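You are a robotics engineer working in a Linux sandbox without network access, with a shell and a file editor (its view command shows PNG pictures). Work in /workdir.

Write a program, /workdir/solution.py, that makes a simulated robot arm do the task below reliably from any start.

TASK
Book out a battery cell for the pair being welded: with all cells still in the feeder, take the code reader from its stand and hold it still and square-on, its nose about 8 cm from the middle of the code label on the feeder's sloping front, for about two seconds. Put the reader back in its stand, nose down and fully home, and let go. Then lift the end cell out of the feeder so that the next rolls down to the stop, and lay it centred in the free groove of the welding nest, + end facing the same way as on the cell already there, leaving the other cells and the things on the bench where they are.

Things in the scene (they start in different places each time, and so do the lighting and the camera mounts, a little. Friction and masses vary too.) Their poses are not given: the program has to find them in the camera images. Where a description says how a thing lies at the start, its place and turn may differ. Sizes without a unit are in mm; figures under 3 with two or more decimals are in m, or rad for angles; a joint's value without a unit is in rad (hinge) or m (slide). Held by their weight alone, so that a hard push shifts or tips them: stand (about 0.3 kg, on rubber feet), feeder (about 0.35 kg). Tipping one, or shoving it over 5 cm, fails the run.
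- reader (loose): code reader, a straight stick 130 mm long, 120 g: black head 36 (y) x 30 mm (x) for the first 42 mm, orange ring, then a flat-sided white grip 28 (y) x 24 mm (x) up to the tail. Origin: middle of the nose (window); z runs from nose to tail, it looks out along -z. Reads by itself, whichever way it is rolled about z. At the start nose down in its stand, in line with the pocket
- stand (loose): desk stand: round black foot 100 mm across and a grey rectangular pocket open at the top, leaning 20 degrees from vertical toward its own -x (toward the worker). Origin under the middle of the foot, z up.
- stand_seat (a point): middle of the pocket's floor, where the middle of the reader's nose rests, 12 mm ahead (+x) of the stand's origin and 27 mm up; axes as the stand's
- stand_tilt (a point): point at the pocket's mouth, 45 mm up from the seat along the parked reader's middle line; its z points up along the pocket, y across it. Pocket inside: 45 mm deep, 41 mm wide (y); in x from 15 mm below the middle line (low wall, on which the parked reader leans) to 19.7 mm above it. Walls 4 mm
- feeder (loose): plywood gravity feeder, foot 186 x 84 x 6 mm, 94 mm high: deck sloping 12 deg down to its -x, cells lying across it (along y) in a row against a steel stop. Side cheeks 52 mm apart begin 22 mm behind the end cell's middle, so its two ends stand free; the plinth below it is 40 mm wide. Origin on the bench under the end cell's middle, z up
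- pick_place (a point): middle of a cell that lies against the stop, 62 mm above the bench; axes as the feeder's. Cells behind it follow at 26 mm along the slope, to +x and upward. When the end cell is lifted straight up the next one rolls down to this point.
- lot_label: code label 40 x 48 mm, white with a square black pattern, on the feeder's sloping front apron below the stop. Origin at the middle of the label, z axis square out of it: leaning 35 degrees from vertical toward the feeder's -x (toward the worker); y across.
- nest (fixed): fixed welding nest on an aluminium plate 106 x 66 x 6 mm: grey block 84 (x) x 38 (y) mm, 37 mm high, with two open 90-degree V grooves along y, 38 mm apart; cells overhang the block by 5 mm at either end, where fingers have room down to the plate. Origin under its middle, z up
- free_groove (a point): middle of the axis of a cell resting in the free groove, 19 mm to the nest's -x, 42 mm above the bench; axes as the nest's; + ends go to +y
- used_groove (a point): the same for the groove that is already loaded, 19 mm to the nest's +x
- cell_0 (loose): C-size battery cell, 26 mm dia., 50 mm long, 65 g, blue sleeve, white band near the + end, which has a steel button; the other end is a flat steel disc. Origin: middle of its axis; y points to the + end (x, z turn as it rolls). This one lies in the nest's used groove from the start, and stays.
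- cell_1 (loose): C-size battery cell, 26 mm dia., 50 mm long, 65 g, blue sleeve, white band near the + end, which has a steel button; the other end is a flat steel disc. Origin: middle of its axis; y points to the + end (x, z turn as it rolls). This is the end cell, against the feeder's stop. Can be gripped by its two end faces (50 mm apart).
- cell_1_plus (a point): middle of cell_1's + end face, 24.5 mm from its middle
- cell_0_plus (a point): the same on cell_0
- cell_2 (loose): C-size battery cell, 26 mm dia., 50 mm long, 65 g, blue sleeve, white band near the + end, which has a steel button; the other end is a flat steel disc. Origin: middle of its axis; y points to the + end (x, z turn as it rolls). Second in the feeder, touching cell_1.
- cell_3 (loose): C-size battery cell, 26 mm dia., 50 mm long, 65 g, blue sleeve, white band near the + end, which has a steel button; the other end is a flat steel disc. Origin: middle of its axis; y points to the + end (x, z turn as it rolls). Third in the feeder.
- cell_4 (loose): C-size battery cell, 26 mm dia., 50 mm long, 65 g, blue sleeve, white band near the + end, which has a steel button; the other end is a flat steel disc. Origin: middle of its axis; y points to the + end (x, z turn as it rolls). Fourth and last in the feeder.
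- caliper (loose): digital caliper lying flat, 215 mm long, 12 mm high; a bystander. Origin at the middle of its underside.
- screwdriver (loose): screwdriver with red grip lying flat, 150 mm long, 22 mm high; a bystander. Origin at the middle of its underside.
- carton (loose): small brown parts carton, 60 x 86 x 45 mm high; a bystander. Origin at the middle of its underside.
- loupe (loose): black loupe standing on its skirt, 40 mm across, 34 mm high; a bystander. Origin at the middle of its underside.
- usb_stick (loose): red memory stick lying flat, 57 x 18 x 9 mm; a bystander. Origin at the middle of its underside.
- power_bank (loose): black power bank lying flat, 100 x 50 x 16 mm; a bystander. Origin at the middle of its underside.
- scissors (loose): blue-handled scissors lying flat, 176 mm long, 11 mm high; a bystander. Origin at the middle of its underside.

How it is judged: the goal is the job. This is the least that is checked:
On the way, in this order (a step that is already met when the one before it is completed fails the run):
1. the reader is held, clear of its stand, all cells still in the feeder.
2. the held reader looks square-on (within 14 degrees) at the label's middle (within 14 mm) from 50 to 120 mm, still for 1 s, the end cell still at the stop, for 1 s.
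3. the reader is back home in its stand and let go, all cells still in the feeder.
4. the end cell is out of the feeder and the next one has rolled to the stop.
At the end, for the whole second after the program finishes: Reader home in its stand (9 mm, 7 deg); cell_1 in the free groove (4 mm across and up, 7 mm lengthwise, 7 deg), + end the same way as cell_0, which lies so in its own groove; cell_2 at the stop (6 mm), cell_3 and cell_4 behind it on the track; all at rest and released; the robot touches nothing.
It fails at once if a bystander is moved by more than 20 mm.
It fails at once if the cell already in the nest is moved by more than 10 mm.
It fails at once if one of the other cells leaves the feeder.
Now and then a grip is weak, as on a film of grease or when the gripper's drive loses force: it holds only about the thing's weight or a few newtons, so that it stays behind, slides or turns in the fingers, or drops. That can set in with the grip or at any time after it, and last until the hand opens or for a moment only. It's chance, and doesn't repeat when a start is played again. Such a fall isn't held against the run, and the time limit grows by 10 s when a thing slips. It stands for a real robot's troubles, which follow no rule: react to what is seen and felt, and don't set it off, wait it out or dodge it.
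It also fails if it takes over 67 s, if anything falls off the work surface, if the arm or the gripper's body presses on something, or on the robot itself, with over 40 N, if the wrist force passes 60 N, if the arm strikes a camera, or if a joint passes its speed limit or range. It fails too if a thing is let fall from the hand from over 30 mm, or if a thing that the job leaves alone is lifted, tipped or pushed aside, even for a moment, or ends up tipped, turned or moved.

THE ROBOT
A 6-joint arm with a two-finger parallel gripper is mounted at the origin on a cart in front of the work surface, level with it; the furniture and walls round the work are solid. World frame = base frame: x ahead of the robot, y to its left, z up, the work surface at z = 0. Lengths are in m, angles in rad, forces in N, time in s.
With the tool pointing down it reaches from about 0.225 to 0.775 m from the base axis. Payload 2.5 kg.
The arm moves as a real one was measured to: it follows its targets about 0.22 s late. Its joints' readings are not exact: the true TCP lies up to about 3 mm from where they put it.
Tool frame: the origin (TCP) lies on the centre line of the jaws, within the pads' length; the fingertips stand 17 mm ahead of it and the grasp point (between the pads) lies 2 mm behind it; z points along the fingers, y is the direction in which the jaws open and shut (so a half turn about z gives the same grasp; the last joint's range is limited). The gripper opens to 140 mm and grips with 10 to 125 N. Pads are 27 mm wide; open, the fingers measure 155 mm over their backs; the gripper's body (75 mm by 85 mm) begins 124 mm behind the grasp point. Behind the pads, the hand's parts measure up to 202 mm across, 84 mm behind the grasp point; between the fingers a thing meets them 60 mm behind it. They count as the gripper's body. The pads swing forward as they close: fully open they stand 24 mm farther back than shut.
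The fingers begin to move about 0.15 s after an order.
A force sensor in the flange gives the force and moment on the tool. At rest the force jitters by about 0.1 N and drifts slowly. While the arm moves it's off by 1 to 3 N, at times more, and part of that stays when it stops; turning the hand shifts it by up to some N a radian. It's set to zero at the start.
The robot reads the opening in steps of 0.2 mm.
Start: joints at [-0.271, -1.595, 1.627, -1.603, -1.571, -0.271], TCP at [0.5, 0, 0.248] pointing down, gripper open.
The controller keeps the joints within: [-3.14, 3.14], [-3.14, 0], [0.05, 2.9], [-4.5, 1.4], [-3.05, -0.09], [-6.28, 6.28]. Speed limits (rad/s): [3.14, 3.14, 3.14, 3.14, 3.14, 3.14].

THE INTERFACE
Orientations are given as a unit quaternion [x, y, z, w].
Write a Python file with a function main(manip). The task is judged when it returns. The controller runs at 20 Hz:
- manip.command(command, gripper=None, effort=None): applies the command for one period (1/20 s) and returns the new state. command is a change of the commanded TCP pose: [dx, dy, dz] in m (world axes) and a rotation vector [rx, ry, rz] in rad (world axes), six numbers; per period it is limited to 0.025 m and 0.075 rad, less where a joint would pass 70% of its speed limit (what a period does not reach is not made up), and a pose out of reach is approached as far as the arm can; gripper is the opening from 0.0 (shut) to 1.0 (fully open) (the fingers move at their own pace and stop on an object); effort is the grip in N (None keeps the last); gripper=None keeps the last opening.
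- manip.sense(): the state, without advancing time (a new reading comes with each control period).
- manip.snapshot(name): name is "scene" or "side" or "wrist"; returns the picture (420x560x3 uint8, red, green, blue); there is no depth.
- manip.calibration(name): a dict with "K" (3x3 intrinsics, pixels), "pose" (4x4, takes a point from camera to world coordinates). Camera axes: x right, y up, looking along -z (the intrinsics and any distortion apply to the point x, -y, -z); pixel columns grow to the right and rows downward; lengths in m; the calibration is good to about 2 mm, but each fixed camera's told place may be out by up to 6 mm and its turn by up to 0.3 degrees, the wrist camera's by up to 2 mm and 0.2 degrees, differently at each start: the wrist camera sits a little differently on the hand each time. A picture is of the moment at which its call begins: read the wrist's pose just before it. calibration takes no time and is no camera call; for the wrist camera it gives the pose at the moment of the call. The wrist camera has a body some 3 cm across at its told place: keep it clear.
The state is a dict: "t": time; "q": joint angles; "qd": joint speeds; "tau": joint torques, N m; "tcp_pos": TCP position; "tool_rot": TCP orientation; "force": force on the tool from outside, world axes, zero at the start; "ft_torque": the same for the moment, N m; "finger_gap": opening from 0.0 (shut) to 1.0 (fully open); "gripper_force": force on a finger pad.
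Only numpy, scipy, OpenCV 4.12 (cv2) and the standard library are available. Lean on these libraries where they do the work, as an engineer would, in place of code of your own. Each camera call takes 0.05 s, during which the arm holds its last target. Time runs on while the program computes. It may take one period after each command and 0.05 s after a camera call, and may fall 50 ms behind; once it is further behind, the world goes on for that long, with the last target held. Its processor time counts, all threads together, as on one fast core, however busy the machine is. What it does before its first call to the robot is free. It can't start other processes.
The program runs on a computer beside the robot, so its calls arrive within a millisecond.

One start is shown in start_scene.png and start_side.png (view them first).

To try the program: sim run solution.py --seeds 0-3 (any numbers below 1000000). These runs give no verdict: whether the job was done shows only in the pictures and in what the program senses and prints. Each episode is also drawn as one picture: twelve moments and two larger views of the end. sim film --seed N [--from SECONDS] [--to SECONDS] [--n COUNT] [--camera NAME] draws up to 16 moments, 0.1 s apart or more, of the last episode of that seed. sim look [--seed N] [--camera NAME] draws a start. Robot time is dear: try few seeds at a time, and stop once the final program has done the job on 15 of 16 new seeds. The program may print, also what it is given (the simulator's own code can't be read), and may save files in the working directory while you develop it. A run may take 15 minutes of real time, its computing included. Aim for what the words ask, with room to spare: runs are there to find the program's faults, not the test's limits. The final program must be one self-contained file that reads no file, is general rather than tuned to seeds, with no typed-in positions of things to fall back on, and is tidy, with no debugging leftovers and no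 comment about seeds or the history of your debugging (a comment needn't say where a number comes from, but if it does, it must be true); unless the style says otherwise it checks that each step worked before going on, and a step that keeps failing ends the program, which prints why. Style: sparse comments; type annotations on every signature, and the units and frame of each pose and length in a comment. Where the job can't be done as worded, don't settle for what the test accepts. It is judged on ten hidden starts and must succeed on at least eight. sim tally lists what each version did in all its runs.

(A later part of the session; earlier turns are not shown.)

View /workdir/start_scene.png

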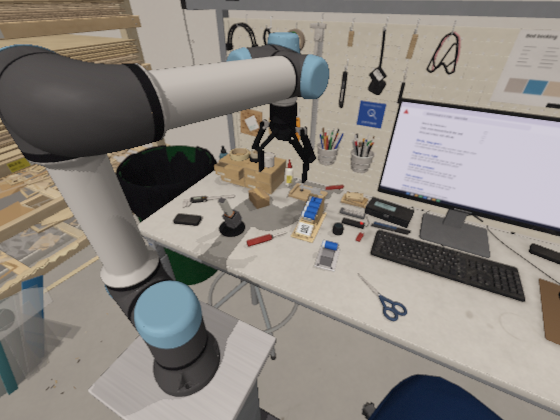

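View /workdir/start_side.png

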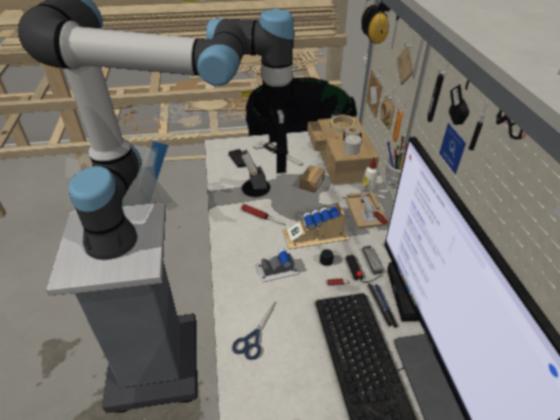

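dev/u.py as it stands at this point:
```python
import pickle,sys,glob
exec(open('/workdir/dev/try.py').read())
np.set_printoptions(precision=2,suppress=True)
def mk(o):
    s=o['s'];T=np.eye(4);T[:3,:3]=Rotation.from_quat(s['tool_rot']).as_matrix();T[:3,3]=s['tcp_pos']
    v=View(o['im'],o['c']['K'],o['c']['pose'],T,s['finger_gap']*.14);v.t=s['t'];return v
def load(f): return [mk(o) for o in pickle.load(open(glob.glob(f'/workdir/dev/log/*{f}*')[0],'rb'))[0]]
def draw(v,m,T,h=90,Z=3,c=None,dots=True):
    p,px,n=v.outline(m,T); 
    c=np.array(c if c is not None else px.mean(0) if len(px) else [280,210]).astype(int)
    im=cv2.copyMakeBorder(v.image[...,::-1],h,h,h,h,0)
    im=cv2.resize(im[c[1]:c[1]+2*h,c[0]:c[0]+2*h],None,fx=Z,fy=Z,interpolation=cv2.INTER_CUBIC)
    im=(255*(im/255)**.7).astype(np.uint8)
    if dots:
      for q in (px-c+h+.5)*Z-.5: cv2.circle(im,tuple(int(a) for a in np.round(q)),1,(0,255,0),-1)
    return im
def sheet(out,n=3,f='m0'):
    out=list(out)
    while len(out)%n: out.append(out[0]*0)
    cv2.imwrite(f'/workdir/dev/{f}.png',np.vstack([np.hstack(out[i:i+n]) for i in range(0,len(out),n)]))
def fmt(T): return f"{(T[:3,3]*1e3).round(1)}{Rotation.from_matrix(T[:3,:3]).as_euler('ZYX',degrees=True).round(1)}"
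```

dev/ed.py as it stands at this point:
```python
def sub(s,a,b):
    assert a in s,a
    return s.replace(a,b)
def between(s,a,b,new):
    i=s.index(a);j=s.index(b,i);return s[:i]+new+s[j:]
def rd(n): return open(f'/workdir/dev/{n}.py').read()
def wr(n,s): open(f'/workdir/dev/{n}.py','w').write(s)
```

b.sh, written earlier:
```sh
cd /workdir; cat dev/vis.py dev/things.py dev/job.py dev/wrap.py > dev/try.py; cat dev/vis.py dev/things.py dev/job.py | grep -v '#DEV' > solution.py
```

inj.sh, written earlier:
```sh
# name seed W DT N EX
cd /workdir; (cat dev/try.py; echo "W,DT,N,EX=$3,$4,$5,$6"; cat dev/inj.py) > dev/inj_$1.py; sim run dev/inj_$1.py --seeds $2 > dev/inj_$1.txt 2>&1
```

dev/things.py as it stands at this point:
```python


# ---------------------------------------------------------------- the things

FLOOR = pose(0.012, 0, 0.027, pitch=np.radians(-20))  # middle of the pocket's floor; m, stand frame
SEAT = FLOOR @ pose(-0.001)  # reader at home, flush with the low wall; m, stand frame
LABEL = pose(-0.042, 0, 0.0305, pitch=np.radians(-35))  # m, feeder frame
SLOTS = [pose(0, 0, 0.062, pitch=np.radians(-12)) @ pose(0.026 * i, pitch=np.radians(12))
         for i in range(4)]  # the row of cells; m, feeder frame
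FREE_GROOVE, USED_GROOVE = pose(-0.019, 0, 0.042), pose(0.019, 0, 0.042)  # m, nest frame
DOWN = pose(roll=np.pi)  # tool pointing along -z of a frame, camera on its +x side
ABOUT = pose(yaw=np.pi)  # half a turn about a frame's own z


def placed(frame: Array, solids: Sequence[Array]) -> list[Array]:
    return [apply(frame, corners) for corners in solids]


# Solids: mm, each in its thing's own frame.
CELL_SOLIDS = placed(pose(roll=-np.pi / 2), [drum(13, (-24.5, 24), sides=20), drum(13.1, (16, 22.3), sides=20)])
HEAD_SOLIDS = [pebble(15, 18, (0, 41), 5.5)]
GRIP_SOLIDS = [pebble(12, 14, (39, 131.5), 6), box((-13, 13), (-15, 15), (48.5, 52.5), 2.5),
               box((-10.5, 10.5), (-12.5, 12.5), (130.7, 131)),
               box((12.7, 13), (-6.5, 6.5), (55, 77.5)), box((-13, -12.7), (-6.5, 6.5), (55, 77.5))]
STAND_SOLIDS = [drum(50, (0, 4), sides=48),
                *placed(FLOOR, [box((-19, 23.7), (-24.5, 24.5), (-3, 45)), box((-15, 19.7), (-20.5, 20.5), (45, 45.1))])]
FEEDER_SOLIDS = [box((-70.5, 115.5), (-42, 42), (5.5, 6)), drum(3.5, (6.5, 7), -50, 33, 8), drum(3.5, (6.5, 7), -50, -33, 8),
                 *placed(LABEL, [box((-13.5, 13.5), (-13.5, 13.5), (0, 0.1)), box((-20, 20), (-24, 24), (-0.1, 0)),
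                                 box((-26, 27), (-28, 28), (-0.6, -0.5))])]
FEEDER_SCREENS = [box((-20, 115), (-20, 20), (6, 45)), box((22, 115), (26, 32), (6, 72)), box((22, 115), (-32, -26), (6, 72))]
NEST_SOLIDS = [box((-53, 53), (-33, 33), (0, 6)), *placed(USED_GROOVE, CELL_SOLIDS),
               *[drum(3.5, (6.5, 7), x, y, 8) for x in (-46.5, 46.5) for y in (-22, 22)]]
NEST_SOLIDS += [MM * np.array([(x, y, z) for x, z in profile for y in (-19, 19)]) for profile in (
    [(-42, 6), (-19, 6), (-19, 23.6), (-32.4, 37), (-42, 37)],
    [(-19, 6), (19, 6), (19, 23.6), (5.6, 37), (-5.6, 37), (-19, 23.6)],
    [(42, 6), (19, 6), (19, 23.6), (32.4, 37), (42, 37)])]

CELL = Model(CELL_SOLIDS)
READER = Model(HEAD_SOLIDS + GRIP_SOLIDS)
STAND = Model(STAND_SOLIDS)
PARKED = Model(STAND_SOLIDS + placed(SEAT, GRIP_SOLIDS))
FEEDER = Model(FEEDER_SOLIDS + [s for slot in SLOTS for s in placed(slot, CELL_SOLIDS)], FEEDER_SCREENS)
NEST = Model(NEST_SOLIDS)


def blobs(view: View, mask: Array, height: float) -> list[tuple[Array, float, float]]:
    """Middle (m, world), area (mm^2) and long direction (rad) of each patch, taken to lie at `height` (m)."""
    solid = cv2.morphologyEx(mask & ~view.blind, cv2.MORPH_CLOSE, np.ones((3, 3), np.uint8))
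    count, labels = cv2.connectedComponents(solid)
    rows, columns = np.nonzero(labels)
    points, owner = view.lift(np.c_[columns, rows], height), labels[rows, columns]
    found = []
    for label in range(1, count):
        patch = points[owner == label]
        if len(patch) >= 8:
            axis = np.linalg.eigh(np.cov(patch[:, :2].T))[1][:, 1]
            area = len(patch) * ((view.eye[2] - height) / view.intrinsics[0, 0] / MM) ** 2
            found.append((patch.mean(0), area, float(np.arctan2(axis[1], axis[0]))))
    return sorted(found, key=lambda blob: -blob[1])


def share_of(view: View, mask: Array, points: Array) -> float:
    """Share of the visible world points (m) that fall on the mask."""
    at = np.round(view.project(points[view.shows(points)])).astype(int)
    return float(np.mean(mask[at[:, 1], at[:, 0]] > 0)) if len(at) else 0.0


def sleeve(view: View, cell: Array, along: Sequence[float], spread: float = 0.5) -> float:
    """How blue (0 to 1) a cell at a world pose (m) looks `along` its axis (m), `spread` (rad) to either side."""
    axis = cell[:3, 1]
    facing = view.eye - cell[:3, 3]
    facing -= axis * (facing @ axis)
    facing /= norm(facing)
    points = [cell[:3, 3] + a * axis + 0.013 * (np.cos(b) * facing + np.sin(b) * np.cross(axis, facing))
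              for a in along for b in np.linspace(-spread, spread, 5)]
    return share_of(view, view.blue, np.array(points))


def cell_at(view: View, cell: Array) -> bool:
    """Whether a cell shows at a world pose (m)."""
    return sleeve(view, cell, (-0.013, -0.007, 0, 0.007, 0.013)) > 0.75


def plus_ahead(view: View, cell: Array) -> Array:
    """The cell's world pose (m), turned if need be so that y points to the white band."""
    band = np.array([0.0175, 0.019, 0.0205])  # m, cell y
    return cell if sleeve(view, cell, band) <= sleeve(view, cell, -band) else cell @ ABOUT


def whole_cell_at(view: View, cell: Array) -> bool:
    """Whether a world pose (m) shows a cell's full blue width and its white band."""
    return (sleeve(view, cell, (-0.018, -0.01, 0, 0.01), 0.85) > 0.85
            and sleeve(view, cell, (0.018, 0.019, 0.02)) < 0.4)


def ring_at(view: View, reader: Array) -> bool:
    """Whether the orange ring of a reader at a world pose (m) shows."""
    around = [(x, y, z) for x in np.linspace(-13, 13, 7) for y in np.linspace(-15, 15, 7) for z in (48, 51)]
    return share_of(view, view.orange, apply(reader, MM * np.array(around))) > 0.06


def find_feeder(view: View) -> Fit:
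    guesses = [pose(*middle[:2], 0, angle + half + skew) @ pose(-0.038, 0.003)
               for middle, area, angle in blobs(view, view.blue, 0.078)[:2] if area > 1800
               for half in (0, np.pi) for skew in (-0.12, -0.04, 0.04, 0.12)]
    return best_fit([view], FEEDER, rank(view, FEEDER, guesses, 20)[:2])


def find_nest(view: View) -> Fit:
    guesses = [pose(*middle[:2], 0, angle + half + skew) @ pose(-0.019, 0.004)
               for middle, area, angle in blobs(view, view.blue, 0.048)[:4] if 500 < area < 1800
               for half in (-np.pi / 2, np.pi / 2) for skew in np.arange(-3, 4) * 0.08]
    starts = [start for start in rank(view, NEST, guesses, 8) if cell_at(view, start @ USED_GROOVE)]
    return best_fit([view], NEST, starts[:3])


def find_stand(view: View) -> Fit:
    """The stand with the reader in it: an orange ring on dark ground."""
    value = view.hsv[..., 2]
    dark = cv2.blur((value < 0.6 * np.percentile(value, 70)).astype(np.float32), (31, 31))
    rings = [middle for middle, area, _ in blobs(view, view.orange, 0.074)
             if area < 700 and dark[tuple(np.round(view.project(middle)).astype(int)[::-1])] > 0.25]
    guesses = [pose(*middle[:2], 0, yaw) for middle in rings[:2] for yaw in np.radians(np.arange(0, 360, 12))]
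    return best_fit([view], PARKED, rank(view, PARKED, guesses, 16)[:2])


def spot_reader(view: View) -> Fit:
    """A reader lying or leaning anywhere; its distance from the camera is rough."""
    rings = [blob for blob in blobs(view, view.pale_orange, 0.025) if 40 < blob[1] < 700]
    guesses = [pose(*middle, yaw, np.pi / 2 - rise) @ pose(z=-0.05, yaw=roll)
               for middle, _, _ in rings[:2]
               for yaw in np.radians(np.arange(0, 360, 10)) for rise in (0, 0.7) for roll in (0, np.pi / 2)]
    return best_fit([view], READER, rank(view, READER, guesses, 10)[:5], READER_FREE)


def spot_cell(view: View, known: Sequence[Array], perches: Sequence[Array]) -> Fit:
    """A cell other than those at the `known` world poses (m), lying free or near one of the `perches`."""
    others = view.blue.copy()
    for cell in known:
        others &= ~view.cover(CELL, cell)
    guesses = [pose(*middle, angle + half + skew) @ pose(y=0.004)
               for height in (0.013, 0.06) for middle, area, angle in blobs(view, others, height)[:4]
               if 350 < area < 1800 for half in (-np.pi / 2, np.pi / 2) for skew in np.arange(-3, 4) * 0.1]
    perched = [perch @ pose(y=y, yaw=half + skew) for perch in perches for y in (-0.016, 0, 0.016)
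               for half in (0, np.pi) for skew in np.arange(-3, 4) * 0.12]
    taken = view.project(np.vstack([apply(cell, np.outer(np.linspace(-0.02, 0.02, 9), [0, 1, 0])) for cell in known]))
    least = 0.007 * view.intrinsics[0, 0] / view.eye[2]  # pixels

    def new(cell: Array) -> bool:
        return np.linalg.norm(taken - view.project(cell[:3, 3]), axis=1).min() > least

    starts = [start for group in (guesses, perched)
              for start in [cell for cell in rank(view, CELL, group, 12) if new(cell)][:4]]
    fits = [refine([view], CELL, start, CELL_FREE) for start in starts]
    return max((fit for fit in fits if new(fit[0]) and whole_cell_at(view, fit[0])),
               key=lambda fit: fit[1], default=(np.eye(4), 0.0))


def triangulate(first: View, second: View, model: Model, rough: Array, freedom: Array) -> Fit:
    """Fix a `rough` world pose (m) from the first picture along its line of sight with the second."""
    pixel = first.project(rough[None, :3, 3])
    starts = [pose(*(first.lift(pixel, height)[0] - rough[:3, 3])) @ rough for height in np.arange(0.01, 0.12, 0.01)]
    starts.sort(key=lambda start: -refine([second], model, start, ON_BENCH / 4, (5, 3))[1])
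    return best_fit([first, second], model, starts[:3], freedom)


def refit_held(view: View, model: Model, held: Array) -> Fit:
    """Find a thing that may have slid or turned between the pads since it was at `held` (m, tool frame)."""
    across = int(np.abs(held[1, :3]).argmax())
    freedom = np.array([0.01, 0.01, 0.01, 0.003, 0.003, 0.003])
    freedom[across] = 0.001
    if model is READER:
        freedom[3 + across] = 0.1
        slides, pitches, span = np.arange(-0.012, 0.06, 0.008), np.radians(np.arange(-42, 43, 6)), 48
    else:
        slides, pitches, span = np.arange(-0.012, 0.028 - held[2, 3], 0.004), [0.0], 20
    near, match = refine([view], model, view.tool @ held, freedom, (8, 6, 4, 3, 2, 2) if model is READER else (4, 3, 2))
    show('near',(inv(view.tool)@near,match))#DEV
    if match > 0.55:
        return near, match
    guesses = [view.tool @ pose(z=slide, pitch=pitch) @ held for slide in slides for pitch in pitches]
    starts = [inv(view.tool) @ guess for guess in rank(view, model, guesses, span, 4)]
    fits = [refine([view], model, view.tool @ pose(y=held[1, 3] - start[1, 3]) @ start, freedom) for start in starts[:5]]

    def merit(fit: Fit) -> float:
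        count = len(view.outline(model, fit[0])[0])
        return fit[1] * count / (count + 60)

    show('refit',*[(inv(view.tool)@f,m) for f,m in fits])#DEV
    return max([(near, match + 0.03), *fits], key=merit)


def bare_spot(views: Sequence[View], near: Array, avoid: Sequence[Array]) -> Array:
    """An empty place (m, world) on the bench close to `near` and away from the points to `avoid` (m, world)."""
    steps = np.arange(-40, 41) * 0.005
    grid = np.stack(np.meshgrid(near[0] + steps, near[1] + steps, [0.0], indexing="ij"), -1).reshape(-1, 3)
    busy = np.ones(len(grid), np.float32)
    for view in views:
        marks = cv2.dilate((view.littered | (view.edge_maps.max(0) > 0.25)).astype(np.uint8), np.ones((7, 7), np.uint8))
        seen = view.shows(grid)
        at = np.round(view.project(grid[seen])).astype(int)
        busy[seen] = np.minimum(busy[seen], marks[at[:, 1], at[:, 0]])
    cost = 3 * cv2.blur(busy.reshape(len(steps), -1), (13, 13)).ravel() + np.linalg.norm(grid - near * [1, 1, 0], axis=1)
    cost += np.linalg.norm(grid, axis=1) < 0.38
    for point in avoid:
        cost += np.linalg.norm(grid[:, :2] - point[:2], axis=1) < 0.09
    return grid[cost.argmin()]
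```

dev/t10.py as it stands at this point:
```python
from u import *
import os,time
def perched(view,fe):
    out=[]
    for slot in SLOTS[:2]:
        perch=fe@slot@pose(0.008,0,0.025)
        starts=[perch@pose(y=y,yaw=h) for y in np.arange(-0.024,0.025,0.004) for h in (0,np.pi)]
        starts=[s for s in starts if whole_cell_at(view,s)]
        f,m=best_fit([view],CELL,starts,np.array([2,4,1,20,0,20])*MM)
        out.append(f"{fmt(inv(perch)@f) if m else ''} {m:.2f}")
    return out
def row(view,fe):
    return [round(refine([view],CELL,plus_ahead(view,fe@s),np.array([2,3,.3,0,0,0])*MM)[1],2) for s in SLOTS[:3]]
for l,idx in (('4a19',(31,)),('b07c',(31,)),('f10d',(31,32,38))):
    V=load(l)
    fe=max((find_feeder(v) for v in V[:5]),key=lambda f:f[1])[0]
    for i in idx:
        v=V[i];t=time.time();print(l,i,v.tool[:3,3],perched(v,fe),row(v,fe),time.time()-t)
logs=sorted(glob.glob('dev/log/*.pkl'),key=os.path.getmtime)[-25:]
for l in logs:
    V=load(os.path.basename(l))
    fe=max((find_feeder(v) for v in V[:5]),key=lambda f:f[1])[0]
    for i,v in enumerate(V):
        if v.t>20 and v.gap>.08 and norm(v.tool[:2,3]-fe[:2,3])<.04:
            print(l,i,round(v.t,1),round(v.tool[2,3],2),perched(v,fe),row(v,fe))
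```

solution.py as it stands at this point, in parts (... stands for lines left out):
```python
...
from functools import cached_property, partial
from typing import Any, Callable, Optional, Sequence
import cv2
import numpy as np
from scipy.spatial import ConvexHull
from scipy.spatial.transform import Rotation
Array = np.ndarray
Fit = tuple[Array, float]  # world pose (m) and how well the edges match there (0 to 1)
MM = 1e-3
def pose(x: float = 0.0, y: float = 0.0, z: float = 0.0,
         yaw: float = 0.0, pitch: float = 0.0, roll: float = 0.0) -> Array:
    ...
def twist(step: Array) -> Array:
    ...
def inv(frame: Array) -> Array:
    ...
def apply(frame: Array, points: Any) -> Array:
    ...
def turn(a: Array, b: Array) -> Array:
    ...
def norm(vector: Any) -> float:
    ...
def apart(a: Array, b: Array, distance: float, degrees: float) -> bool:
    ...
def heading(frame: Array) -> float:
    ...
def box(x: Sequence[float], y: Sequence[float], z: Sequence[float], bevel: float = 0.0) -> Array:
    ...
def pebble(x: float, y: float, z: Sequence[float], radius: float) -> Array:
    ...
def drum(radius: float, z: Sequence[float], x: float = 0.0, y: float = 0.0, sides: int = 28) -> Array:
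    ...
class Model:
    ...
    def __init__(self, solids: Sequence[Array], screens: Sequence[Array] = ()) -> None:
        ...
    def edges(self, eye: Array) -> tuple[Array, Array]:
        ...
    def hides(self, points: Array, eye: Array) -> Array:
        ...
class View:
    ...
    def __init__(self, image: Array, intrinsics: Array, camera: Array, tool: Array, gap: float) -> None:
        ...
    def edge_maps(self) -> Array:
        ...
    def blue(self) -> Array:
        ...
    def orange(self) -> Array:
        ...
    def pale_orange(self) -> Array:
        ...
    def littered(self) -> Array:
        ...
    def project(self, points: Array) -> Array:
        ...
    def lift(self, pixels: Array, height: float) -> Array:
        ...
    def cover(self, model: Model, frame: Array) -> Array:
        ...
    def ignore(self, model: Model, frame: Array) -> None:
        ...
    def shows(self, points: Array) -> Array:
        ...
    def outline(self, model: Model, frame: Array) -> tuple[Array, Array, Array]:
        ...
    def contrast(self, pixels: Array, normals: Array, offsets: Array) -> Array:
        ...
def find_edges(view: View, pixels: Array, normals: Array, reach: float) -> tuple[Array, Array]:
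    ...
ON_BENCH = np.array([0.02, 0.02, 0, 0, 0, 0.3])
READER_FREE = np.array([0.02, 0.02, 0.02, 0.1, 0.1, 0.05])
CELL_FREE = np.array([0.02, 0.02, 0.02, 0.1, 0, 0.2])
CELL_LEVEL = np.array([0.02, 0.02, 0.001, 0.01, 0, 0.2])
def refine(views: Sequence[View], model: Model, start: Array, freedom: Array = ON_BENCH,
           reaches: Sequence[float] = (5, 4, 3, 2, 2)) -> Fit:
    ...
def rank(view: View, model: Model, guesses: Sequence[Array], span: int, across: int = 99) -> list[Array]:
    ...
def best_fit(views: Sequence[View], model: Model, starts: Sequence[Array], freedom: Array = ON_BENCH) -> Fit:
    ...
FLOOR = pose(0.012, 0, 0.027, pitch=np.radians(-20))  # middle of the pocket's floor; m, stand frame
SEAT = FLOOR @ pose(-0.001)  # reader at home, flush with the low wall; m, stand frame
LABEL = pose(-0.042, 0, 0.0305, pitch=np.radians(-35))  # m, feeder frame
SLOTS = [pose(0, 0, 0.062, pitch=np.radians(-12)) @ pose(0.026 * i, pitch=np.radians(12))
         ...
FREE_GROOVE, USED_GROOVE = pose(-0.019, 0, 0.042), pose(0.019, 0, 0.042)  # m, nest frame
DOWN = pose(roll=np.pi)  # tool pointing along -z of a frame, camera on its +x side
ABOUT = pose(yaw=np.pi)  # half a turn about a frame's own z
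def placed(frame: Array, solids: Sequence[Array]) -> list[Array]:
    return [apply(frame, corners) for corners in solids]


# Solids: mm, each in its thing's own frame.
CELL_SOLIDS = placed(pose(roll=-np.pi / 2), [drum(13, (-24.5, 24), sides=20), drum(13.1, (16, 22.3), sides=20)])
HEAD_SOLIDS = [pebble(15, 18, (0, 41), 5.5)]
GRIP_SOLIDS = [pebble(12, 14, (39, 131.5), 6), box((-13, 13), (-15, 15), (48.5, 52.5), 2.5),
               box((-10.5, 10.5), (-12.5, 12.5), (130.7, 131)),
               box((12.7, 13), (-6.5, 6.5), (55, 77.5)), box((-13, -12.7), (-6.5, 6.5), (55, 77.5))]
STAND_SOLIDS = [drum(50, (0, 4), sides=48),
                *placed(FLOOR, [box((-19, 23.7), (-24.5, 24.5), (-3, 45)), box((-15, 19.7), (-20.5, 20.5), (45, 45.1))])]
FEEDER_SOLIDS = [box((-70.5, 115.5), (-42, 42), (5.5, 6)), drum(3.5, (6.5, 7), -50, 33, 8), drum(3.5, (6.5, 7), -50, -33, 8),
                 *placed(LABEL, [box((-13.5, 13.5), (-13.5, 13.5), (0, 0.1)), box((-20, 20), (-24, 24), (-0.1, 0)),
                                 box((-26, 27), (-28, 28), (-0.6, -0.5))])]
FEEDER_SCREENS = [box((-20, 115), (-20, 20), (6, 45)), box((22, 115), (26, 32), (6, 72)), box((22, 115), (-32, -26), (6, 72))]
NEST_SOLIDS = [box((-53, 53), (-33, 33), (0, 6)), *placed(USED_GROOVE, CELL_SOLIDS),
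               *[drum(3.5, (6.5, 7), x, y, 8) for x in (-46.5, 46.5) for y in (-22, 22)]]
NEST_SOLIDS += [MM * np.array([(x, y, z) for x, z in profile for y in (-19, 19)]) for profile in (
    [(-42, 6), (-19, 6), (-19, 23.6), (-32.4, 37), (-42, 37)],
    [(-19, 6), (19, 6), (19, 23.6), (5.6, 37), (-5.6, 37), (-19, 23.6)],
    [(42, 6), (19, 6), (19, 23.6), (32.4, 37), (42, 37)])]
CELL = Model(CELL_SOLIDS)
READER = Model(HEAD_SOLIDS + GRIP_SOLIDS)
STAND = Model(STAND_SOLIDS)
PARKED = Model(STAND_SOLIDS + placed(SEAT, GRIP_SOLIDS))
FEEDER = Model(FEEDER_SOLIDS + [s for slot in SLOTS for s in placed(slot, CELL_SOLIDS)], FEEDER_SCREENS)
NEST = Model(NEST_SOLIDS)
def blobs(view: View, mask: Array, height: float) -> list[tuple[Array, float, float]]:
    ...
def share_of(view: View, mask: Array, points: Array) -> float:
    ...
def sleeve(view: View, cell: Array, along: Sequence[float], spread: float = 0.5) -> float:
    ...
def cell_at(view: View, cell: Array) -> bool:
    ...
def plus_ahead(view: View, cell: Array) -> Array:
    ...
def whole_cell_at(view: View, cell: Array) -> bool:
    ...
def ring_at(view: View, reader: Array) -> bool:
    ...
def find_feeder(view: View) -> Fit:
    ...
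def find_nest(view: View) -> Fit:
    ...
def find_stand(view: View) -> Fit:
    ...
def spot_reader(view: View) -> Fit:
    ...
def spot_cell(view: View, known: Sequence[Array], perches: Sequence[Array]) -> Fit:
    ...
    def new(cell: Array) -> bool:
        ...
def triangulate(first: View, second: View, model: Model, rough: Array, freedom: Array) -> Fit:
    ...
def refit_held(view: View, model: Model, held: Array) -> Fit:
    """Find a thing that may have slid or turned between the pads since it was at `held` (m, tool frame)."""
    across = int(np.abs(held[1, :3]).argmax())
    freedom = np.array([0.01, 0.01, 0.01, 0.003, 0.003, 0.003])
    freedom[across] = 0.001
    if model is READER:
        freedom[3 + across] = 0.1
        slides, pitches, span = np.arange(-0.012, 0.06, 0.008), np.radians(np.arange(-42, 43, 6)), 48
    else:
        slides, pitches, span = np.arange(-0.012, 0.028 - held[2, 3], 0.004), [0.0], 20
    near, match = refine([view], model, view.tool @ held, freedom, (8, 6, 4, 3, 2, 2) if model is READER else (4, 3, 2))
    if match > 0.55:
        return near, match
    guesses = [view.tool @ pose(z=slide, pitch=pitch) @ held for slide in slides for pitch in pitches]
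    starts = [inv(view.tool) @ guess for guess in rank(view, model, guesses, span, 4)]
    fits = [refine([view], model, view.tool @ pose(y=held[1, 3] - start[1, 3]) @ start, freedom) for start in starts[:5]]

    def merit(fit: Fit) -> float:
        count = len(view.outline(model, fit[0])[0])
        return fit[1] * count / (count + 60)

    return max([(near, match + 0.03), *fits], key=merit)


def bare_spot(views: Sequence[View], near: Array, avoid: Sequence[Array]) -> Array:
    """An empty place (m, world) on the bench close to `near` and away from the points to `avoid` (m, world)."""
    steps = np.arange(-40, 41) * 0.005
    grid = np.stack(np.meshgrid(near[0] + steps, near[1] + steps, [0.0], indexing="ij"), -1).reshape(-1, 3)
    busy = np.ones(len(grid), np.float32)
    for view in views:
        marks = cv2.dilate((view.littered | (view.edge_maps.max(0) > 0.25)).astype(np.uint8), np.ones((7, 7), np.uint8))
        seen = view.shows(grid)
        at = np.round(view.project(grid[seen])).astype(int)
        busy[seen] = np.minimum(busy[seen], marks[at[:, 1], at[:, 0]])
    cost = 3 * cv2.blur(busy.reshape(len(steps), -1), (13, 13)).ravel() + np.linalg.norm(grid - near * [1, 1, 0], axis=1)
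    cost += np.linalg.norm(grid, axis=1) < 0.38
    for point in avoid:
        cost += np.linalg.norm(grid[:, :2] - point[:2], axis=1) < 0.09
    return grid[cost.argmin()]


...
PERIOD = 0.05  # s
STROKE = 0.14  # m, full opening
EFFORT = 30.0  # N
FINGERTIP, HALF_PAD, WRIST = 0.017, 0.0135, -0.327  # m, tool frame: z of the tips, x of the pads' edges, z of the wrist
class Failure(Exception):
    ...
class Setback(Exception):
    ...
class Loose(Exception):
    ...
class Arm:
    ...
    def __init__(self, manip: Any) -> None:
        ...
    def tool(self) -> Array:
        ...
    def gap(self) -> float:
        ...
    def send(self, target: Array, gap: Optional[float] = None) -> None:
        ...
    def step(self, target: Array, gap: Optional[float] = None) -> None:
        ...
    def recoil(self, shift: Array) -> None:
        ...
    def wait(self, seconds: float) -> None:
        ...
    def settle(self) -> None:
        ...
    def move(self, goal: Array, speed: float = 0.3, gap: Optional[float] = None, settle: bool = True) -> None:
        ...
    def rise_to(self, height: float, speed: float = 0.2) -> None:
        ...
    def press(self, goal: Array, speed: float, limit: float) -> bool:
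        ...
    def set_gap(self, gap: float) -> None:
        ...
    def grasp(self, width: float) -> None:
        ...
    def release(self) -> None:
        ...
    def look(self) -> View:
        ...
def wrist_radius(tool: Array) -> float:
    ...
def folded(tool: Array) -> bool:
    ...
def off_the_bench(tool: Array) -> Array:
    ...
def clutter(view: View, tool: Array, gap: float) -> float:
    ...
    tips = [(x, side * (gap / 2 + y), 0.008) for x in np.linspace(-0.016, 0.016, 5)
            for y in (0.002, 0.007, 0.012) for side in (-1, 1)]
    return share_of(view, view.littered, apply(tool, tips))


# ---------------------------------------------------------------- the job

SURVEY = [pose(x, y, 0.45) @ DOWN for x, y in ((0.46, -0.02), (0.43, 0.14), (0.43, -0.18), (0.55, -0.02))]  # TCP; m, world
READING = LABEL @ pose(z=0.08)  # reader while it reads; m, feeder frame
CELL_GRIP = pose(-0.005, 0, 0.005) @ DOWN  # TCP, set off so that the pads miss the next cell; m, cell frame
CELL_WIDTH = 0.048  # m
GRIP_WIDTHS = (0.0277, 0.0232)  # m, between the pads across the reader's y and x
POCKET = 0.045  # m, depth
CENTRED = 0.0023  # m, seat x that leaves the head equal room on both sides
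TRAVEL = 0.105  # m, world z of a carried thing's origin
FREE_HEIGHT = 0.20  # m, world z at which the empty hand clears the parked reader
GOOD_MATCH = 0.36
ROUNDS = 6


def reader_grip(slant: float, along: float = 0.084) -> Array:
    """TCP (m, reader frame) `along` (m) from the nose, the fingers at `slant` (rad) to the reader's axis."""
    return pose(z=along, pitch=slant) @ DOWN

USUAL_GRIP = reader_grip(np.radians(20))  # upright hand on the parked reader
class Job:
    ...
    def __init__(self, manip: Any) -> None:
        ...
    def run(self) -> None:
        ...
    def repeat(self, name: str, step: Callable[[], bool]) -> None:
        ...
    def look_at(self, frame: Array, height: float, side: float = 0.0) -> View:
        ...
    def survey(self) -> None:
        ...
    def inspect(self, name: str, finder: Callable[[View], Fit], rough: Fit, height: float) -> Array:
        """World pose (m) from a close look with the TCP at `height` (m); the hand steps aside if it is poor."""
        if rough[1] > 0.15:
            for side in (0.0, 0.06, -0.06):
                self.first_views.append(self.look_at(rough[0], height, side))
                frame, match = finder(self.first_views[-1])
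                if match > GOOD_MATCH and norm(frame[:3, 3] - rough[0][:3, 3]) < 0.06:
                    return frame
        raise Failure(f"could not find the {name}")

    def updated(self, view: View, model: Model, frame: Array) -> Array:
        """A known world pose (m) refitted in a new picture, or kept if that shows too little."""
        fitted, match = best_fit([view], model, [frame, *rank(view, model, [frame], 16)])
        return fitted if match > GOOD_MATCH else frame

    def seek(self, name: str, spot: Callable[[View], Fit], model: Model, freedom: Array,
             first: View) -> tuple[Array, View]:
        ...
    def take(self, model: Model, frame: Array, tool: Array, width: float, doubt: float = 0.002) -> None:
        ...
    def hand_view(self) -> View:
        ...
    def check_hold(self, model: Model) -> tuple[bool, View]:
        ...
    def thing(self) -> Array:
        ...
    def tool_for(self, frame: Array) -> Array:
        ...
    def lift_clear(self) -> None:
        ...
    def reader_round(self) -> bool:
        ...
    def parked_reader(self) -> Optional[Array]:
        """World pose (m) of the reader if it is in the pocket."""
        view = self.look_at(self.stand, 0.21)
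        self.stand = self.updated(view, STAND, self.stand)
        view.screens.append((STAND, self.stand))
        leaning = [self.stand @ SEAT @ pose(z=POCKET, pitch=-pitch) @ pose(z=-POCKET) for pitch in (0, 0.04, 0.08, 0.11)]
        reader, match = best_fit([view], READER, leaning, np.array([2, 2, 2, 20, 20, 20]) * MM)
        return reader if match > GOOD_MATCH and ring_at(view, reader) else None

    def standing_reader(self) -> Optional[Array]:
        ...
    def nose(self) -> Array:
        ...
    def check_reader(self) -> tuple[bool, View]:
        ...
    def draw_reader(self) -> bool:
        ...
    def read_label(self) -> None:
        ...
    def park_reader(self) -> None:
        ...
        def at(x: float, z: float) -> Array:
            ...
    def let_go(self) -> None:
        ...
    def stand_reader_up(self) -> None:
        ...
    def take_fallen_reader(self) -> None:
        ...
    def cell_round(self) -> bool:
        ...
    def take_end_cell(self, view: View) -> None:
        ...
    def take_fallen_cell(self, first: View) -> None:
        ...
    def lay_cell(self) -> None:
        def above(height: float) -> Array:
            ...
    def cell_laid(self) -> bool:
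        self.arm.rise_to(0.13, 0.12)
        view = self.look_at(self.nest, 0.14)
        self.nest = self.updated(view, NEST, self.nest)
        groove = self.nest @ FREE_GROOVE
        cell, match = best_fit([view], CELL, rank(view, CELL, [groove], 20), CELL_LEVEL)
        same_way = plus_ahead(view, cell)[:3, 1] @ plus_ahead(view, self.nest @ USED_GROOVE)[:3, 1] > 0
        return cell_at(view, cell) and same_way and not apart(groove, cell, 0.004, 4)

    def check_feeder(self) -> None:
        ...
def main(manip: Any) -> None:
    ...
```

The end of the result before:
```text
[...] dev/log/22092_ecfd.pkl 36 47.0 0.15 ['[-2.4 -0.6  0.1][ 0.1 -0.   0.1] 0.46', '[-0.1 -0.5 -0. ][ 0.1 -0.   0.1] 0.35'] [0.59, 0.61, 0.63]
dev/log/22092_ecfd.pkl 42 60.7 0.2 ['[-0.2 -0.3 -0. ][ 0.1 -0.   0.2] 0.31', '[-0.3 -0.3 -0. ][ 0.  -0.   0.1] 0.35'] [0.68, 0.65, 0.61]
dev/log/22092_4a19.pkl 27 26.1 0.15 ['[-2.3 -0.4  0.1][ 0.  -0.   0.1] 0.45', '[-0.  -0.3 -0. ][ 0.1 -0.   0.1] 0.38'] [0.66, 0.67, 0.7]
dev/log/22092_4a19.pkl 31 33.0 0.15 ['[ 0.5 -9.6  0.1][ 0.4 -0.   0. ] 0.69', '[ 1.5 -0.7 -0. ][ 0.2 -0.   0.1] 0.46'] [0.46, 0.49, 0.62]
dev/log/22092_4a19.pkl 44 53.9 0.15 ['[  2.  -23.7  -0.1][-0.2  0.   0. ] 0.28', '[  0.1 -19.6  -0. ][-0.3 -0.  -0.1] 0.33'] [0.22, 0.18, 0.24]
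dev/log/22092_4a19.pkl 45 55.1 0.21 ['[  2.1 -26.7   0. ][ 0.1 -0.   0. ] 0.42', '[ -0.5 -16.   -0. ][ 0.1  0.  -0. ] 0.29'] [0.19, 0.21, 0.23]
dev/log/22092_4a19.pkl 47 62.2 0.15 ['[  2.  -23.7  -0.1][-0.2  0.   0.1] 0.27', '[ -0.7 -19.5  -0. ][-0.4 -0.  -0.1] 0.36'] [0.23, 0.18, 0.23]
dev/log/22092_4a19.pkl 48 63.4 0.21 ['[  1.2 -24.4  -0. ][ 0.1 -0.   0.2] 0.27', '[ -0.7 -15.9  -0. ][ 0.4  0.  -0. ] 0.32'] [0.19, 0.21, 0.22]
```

```bash
cd /workdir; cat > dev/t11.py <<'E'
from u import *
V=load('b07c');fe=find_feeder(V[2])[0];fe=max((find_feeder(v) for v in V[:5]),key=lambda f:f[1])[0]
sheet([draw(v,CELL,fe@SLOTS[1],h=110,Z=2,dots=False) for v in V[30:35]],3)
E
python3 dev/t11.py
```

View /workdir/dev/m0.png

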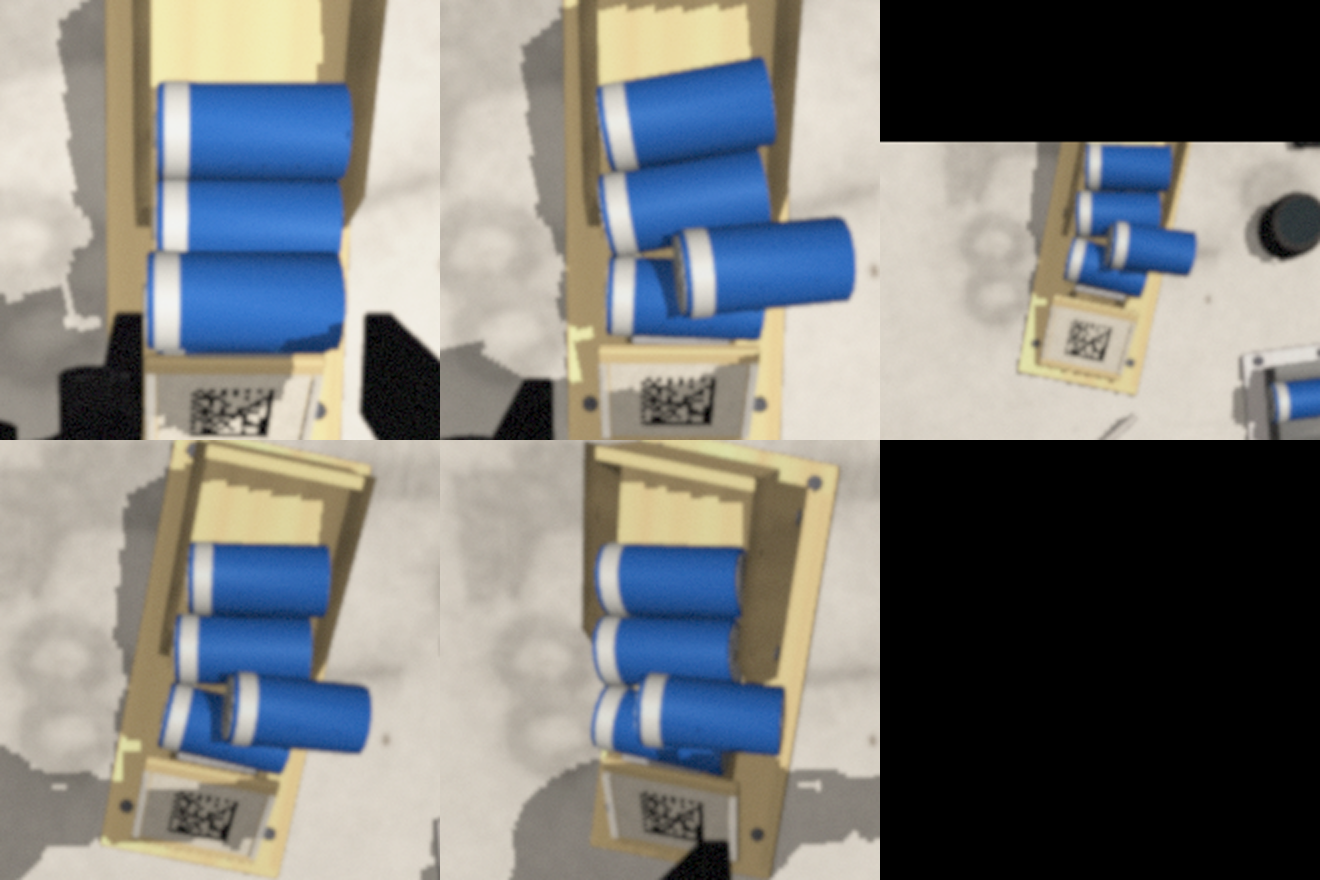

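```bash
cd /workdir/dev; cp things.py things.bak; cp job.py job.bak; python3 - <<'E'
from ed import *
s=rd('things')
s=between(s,'def spot_cell','def triangulate','''def spot_cell(view: View, known: Sequence[Array], perches: Sequence[Array]) -> Fit:
    """A cell other than those at the `known` world poses (m), lying free or near one of the `perches`."""
    others = view.blue.copy()
    for cell in known:
        others &= ~view.cover(CELL, cell)
    lying = [pose(*middle, angle + half + skew) @ pose(y=0.004)
             for height in (0.013, 0.06) for middle, area, angle in blobs(view, others, height)[:4]
             if 350 < area < 1800 for half in (-np.pi / 2, np.pi / 2) for skew in np.arange(-3, 4) * 0.1]
    fits = [refine([view], CELL, start, CELL_FREE) for start in rank(view, CELL, lying, 12)[:4]]
    fits = [fit for fit in fits if share_of(view, others, fit[0][None, :3, 3])]
    # A cell of the row passes for a perched one, but its edges match less well at that height.
    perched = [perch @ pose(y=y, yaw=half + skew) for perch in perches for y in np.arange(-3, 4) * 0.008
               for half in (0, np.pi) for skew in (-0.2, -0.1, 0, 0.1, 0.2)]
    starts = rank(view, CELL, [guess for guess in perched if whole_cell_at(view, guess)], 4)[:5]
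    fits += [fit for start in starts for fit in [refine([view], CELL, start, CELL_LEVEL)] if fit[1] > PERCH_MATCH]
    return max((fit for fit in fits if whole_cell_at(view, fit[0])), key=lambda fit: fit[1], default=(np.eye(4), 0.0))


''')
s=sub(s,'NEST = Model(NEST_SOLIDS)\n','NEST = Model(NEST_SOLIDS)\nPERCH_MATCH = 0.0\n')
wr('things',s)
E
sh b.sh; cd ..; cat > dev/t10.py <<'E'
from u import *
import os,time
def go(l,cond):
    V=load(l)
    fe=max((find_feeder(v) for v in V[:5]),key=lambda f:f[1])[0]
    ne=max((find_nest(v) for v in V[:5]),key=lambda f:f[1])[0]
    known=[fe@s for s in SLOTS[:3]]+[ne@USED_GROOVE]
    per=[fe@s@pose(0.008,0,0.025) for s in SLOTS[:2]]
    for i,v in enumerate(V):
        if cond(i,v,fe):
            t=time.time();f,m=spot_cell(v,known,per);print(l[-9:],i,round(v.t,1),round(v.tool[2,3],2),fmt(inv(fe)@f),round(m,2),round(time.time()-t,2))
go('4a19',lambda i,v,fe:31<=i<=42)
go('b07c',lambda i,v,fe:31<=i<=42)
go('f10d',lambda i,v,fe:31<=i<=34 or i==38)
logs=sorted(glob.glob('dev/log/*.pkl'),key=os.path.getmtime)[-25:]
for l in logs[:-1]:
    go(os.path.basename(l),lambda i,v,fe:v.t>20 and v.gap>.08 and norm(v.tool[:2,3]-fe[:2,3])<.04)
E
python3 dev/t10.py
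```

```text
4a19 31 33.0 0.15 [ 8.5 -9.7 87.1][ 0.9 -0.   0. ] 0.7 0.36
4a19 32 34.3 0.21 [ 8.3 -9.9 87.1][ 0.5 -0.   0. ] 0.62 0.31
4a19 33 35.3 0.21 [  8.9 -10.1  87. ][ 0.6 -0.   0. ] 0.68 0.38
4a19 34 37.0 0.45 [ 8.8 -9.4 87. ][ 0.5  0.  -0. ] 0.51 0.28
4a19 35 38.5 0.21 [ 9.  -9.9 87. ][ 0.8 -0.   0. ] 0.66 0.37
4a19 36 39.5 0.21 [ 8.2 -9.6 87.1][ 0.8 -0.   0. ] 0.62 0.31
4a19 37 40.3 0.21 [ 8.2 -9.8 87.1][ 0.6 -0.   0. ] 0.62 0.3
4a19 38 41.4 0.21 [  8.9 -10.1  87. ][ 0.7 -0.   0. ] 0.67 0.37
4a19 39 43.1 0.45 [ 9.6 -9.4 87. ][ 0.7 -0.   0. ] 0.54 0.35
4a19 40 44.8 0.21 [  9. -10.  87.][ 0.9 -0.   0. ] 0.66 0.38
4a19 41 45.8 0.21 [ 8.2 -9.7 87.1][ 0.6 -0.   0. ] 0.63 0.33
4a19 42 46.7 0.21 [ 8.3 -9.8 87.1][ 0.6 -0.   0. ] 0.62 0.32
b07c 31 33.1 0.15 [ 12.9 -33.5  75.8][-173.2    0.1    1.8] 0.44 0.32
b07c 32 34.8 0.45 [30.1  1.9 92.4][10.7 -0.  -0. ] 0.46 0.31
b07c 33 36.2 0.21 [33.4  0.7 92.4][10.3 -0.   0. ] 0.45 0.31
b07c 34 37.2 0.21 [ 13.  -23.4  87. ][ 6.5 -0.   0. ] 0.46 0.34
f10d 31 43.9 0.15 [30.2 -0.7 92.4][0.1 0.  0. ] 0.47 0.25
f10d 32 45.5 0.45 [-172.  -158.6   11.5][-66.7   0.    1.3] 0.66 0.33
f10d 33 47.1 0.21 [-170.7 -157.9   14.9][-68.1  -0.    0.6] 0.67 0.24
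f10d 34 48.1 0.21 [-170.7 -158.4   16.9][-67.7   0.1   1.4] 0.7 0.24
f10d 38 62.7 0.2 [ 4.  -0.7 86.9][ 0.7 -0.   0. ] 0.52 0.3
_b97e.pkl 23 26.6 0.15 [77.3  0.  82.9][-0.   0.  -0.3] 0.75 0.31
_b97e.pkl 29 38.9 0.2 [ 4.  -0.7 86.9][ 0.8 -0.   0. ] 0.54 0.28
_8a98.pkl 23 24.6 0.15 [80.   0.5 60.5][-0.5 -0.  -0.9] 0.6 0.36
_8a98.pkl 29 37.2 0.2 [27.  -0.6 92.4][ 0.3 -0.   0. ] 0.47 0.3
_c59d.pkl 23 25.6 0.15 [77.8 -0.3 82.9][ 0.1 -0.   0.1] 0.72 0.31
_c59d.pkl 29 38.0 0.2 [ 4.6 -0.8 87. ][ 0.6 -0.   0. ] 0.49 0.25
_e53a.pkl 23 26.0 0.15 [80.9  0.8 56.2][-0.3  0.  -0. ] 0.62 0.32
_e53a.pkl 29 38.8 0.2 [ 3.5 -0.5 87. ][ 1.  0. -0.] 0.51 0.26
_a92c.pkl 23 24.7 0.15 [76.3  0.  81.7][-0.2 -0.   0.1] 0.72 0.33
_a92c.pkl 29 37.3 0.2 [28.9 -0.3 92.4][-0.2  0.   0. ] 0.47 0.36
_b72a.pkl 23 26.7 0.15 [77.8 -0.4 84.2][-0.3  0.  -1. ] 0.7 0.32
_b72a.pkl 29 40.8 0.2 [ 4.4 -0.6 86.9][ 0.1 -0.   0. ] 0.54 0.26
_3c02.pkl 27 34.2 0.15 [77.7 -0.2 79. ][-0.1  0.   0.3] 0.67 0.33
_3c02.pkl 33 47.9 0.2 [27.9 -0.5 92.4][ 0.1 -0.   0. ] 0.47 0.28
_97e3.pkl 12 20.1 0.45 [76.7 -1.  71.2][ 0.6  0.  -1.8] 0.64 0.34
_f10d.pkl 27 35.0 0.15 [77.3  0.1 82.9][0.1 0.  0. ] 0.75 0.31
_f10d.pkl 31 43.9 0.15 [30.2 -0.7 92.4][0.1 0.  0. ] 0.47 0.26
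_f10d.pkl 38 62.7 0.2 [ 4.  -0.7 86.9][ 0.7 -0.   0. ] 0.52 0.27
_b07c.pkl 27 26.3 0.15 [76.6 -0.1 82.7][-0.3  0.   0. ] 0.74 0.38
_b07c.pkl 31 33.1 0.15 [ 12.9 -33.5  75.8][-173.2    0.1    1.8] 0.44 0.37
_b07c.pkl 33 36.2 0.21 [33.4  0.7 92.4][10.3 -0.   0. ] 0.45 0.35
_96ef.pkl 29 34.5 0.15 [77.8 -0.2 82.8][0.2 0.  0.1] 0.73 0.4
_96ef.pkl 35 47.6 0.2 [ 4.6 -0.8 87. ][ 0.5 -0.   0. ] 0.48 0.34
_6281.pkl 37 45.2 0.15 [80.   0.7 60.6][-0.4 -0.  -0.3] 0.59 0.39
_6281.pkl 43 57.8 0.2 [28.8 -0.3 92.4][-0.1  0.   0. ] 0.47 0.38
_a5fb.pkl 33 34.6 0.15 [76.3  0.  81.9][-0.1 -0.   0.2] 0.71 0.36
_a5fb.pkl 39 47.2 0.2 [ 3.5 -0.4 86.9][-0.1 -0.   0. ] 0.48 0.36
_c1fe.pkl 42 40.6 0.15 [80.   0.4 60.4][-0.4 -0.  -0.7] 0.58 0.33
_c1fe.pkl 48 53.5 0.2 [ 3.1 -0.5 87. ][-1.1  0.   0. ] 0.47 0.29
_f14f.pkl 26 26.4 0.15 [81.   0.8 55.6][-0.2  0.  -0.1] 0.61 0.36
_f14f.pkl 32 40.7 0.2 [ 3.6 -0.4 86.9][ 0.8 -0.  -0. ] 0.52 0.31
_0ceb.pkl 33 39.5 0.15 [78.  -1.2 82.9][-0.1 -0.   0.2] 0.67 0.32
_0ceb.pkl 39 53.7 0.2 [ 4.7 -1.6 87. ][0.2 0.  0. ] 0.43 0.3
_5b8e.pkl 39 56.4 0.15 [77.8 -0.5 84.3][-0.3  0.  -1.1] 0.7 0.32
_ecfd.pkl 36 47.0 0.15 [77.7 -0.3 78.8][-0.4 -0.   0.2] 0.67 0.37
_ecfd.pkl 42 60.7 0.2 [ 3.7 -0.5 87. ][ 0.3 -0.   0. ] 0.48 0.29
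```

```bash
cd /workdir/dev; python3 - <<'E'
from ed import *
s=rd('things')
s=sub(s,'PERCH_MATCH = 0.0\n','')
s=sub(s,"fits = [fit for fit in fits if share_of(view, others, fit[0][None, :3, 3])]","fits = [fit for fit in fits if fit[1] > 0.48 and share_of(view, others, fit[0][None, :3, 3])]")
s=sub(s,"if fit[1] > PERCH_MATCH]","if fit[1] > 0.57]")
s=sub(s,'''STAND_SOLIDS = [drum(50, (0, 4), sides=48),
                *placed(FLOOR, [box((-19, 23.7), (-24.5, 24.5), (-3, 45)), box((-15, 19.7), (-20.5, 20.5), (45, 45.1))])]
FEEDER_SOLIDS = [box((-70.5, 115.5), (-42, 42), (5.5, 6)), drum(3.5, (6.5, 7), -50, 33, 8), drum(3.5, (6.5, 7), -50, -33, 8),
''','''STAND_SOLIDS = [drum(50, (0, 4), sides=48), *placed(FLOOR, [box((-19, 23.7), (-24.5, 24.5), (-3, 45)),
                                                            box((-15, 19.7), (-20.5, 20.5), (45, 45.1))])]
FEEDER_SOLIDS = [box((-70.5, 115.5), (-42, 42), (5.5, 6)), *[drum(3.5, (6.5, 7), -50, y, 8) for y in (33, -33)],
''')
s=sub(s,"FEEDER_SCREENS = [box((-20, 115), (-20, 20), (6, 45)), box((22, 115), (26, 32), (6, 72)), box((22, 115), (-32, -26), (6, 72))]",
"FEEDER_SCREENS = [box((-20, 115), (-20, 20), (6, 45)), *[box((22, 115), y, (6, 72)) for y in ((26, 32), (-32, -26))]]")
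s=sub(s,'''    near, match = refine([view], model, view.tool @ held, freedom, (8, 6, 4, 3, 2, 2) if model is READER else (4, 3, 2))
''','''    reaches = (8, 6, 4, 3, 2, 2) if model is READER else (4, 3, 2)
    near, match = refine([view], model, view.tool @ held, freedom, reaches)
''')
s=sub(s,'''rank(view, model, guesses, span, 4)]
    fits = [refine([view], model, view.tool @ pose(y=held[1, 3] - start[1, 3]) @ start, freedom) for start in starts[:5]]''','''rank(view, model, guesses, span, 4)[:5]]
    fits = [refine([view], model, view.tool @ pose(y=held[1, 3] - start[1, 3]) @ start, freedom) for start in starts]''')
s=sub(s,'''    cost = 3 * cv2.blur(busy.reshape(len(steps), -1), (13, 13)).ravel() + np.linalg.norm(grid - near * [1, 1, 0], axis=1)
''','''    cost = 3 * cv2.blur(busy.reshape(len(steps), -1), (13, 13)).ravel()
    cost += np.linalg.norm(grid[:, :2] - near[:2], axis=1)
''')
wr('things',s)
s=rd('job')
s=sub(s,"SURVEY = [pose(x, y, 0.45) @ DOWN for x, y in ((0.46, -0.02), (0.43, 0.14), (0.43, -0.18), (0.55, -0.02))]  # TCP; m, world",
"SURVEY = [pose(x, y, 0.45) @ DOWN  # TCP poses from which the bench is searched; m, world\n          for x, y in ((0.46, -0.02), (0.43, 0.14), (0.43, -0.18), (0.55, -0.02))]")
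s=sub(s,'''        leaning = [self.stand @ SEAT @ pose(z=POCKET, pitch=-pitch) @ pose(z=-POCKET) for pitch in (0, 0.04, 0.08, 0.11)]
''','''        leaning = [self.stand @ SEAT @ pose(z=POCKET, pitch=-pitch) @ pose(z=-POCKET)
                   for pitch in (0, 0.04, 0.08, 0.11)]
''')
s=sub(s,"TRAVEL = 0.105  # m, world z of a carried thing's origin","TRAVEL = 0.105  # m, world z of a carried thing's origin while it crosses the bench")
s=sub(s,"GOOD_MATCH = 0.36\nROUNDS = 6","GOOD_MATCH = 0.36  # edge match (0 to 1) from which a fit is believed\nROUNDS = 6")
s=sub(s,'''        cell, match = best_fit([view], CELL, rank(view, CELL, [groove], 20), CELL_LEVEL)
        show('final',(inv(groove)@cell,match))#DEV''','''        cell = best_fit([view], CELL, rank(view, CELL, [groove], 20), CELL_LEVEL)[0]
        show('final',(inv(groove)@cell,0))#DEV''')
s=between(s,'        if rough[1] > 0.15:','    def updated','''        fits = []
        for side in (0.0, 0.06, -0.06) if rough[1] > 0.15 else ():
            self.first_views.append(self.look_at(rough[0], height, side))
            frame, match = finder(self.first_views[-1])
            show(name,(frame,match))#DEV
            if norm(frame[:3, 3] - rough[0][:3, 3]) < 0.06:
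                confirmed = match > 0.75 * GOOD_MATCH and any(not apart(frame, other, 0.003, 2) for other in fits)
                if match > GOOD_MATCH or confirmed:
                    return frame
                fits.append(frame)
        raise Failure(f"could not find the {name}")

''')
s=sub(s,'''from a close look with the TCP at `height` (m); the hand steps aside if it is poor."""''','''from one good close look, or two poor ones that agree, with the TCP at `height` (m)."""''')
wr('job',s)
E
sh b.sh; cd ..; awk 'length>120{print FILENAME": "FNR": "length}' solution.py; python3 -m pyflakes solution.py; sh dev/inj.sh E 21 47.6 1.4 12 6; cut -c1-200 dev/inj_E.txt
```

```text
seed 21: stopped at 67.00 s: out of time (67.0 s, 2.81 s of it while the program computed)
  peaks (forces smoothed over 0.04 s; joint_speed as a share of its limit): {'wrist_N': 50.21, 'joint_speed': 0.46}
  printed:
    dev/log/22411_73af.pkl
    survey [ 491.9 -183.9    0. ][7.5 0.  0. ] 0.46 [590.1 -45.7  -0. ][-11.2   0.    0. ] 0.55 [483.7 200.3   0. ][-10.3   0.    0. ] 0.64
    nest [ 491.8 -183.9   -0. ][7.7 0.  0. ] 0.48
    feeder [590.4 -45.9   0. ][-11.1   0.    0. ] 0.56
    stand [485.3 199.8  -0. ][-10.4   0.    0. ] 0.66
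    updated [0. 0. 0.][0.1 0.  0. ] 0.64
    parked [-0.4  0.   0.2][0.  0.2 0. ] 0.59
    take [28.9  1.7 78.8][  -0.    19.9 -180. ] 0.57 t=9.4 f=29.6
    updated [ 1.3  0.3 -0. ][0.2 0.  0. ] 0.57
    read [-1.3  0.  80.7][-0.2  0.  -0.1] 0.00 t=15.3
    updated [ 0.3  0.2 -0. ][-0.1  0.   0. ] 0.63
    nose [0.1 0.  0.3][0. 0. 0.] 1.00
    updated [-0.4 -0.3  0. ][0. 0. 0.] 0.63
    parked [-0.2  0.   0.5][ 0.  -0.4 -0. ] 0.59
    updated [-1.  -0.3  0. ][-0.1  0.   0. ] 0.50
    take [4.7 1.3 5.1][ -0.  -0. 180.] 0.58 t=29.4 f=30.0
    near [6.1 1.2 2.6][ -0.  -0. 180.] 0.64
    INJECT 30.55
    near [ 1.8  1.5 12.3][ -0.  -0. 180.] 0.31
    refit [10.8  1.6 31. ][  0.  -0. 180.] 0.50 [11.9  1.6 27.2][ -0.  -0. 180.] 0.47 [15.3  1.7 15.3][ -0.  -0. 180.] 0.41 [15.6  1.6 14.5][ -0.  -0. 180.] 0.40 [11.7  1.6 11.8][ -0.  -0. 180.] 0.41
    The thing moved in the fingers by 31.2 s.
    Setback at 31.4 s: the thing slipped out of the hand
    updated [-0.5 -0.  -0. ][0. 0. 0.] 0.47
    spot [0. 0. 0.][0. 0. 0.] 0.00
    spot [421.9 -35.9  12.4][22.7  0.   0.1] 0.67
    tri [422.1 -36.   15.9][22.6 -0.1  1.7] 0.63 [422.2 -35.7  11.9][22.9 -0.1  1.6] 0.60
    Setback at 40.4 s: the fingers met something on the way down
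    updated [-0.  0.  0.][0.1 0.  0. ] 0.47
    spot [0. 0. 0.][0. 0. 0.] 0.00
    spot [429.  -33.1  12.3][23.2  0.   0.3] 0.66
    tri [429.5 -33.1  16.2][23.1 -0.1  1.5] 0.65 [429.5 -32.8  12.7][23.1 -0.1  1. ] 0.61
    Setback at 50.5 s: the fingers met something on the way down
    updated [ 0. -0.  0.][-0.  0.  0.] 0.48
    spot [0. 0. 0.][0. 0. 0.] 0.00
    spot [428.9 -33.1  12. ][23.2  0.   0.2] 0.66
    tri [429.4 -33.   15.8][23.3 -0.   1.3] 0.65 [429.5 -32.8  12.7][23.2 -0.   1.1] 0.61
    Setback at 60.6 s: the fingers met something on the way down
    updated [-0. -0.  0.][0. 0. 0.] 0.48
    spot [0. 0. 0.][0. 0. 0.] 0.00
    spot [428.9 -33.1  12. ][23.1  0.   0.3] 0.66
seed 21 drawn, picture: /workdir/pics/film_38_21.png
1 run
```

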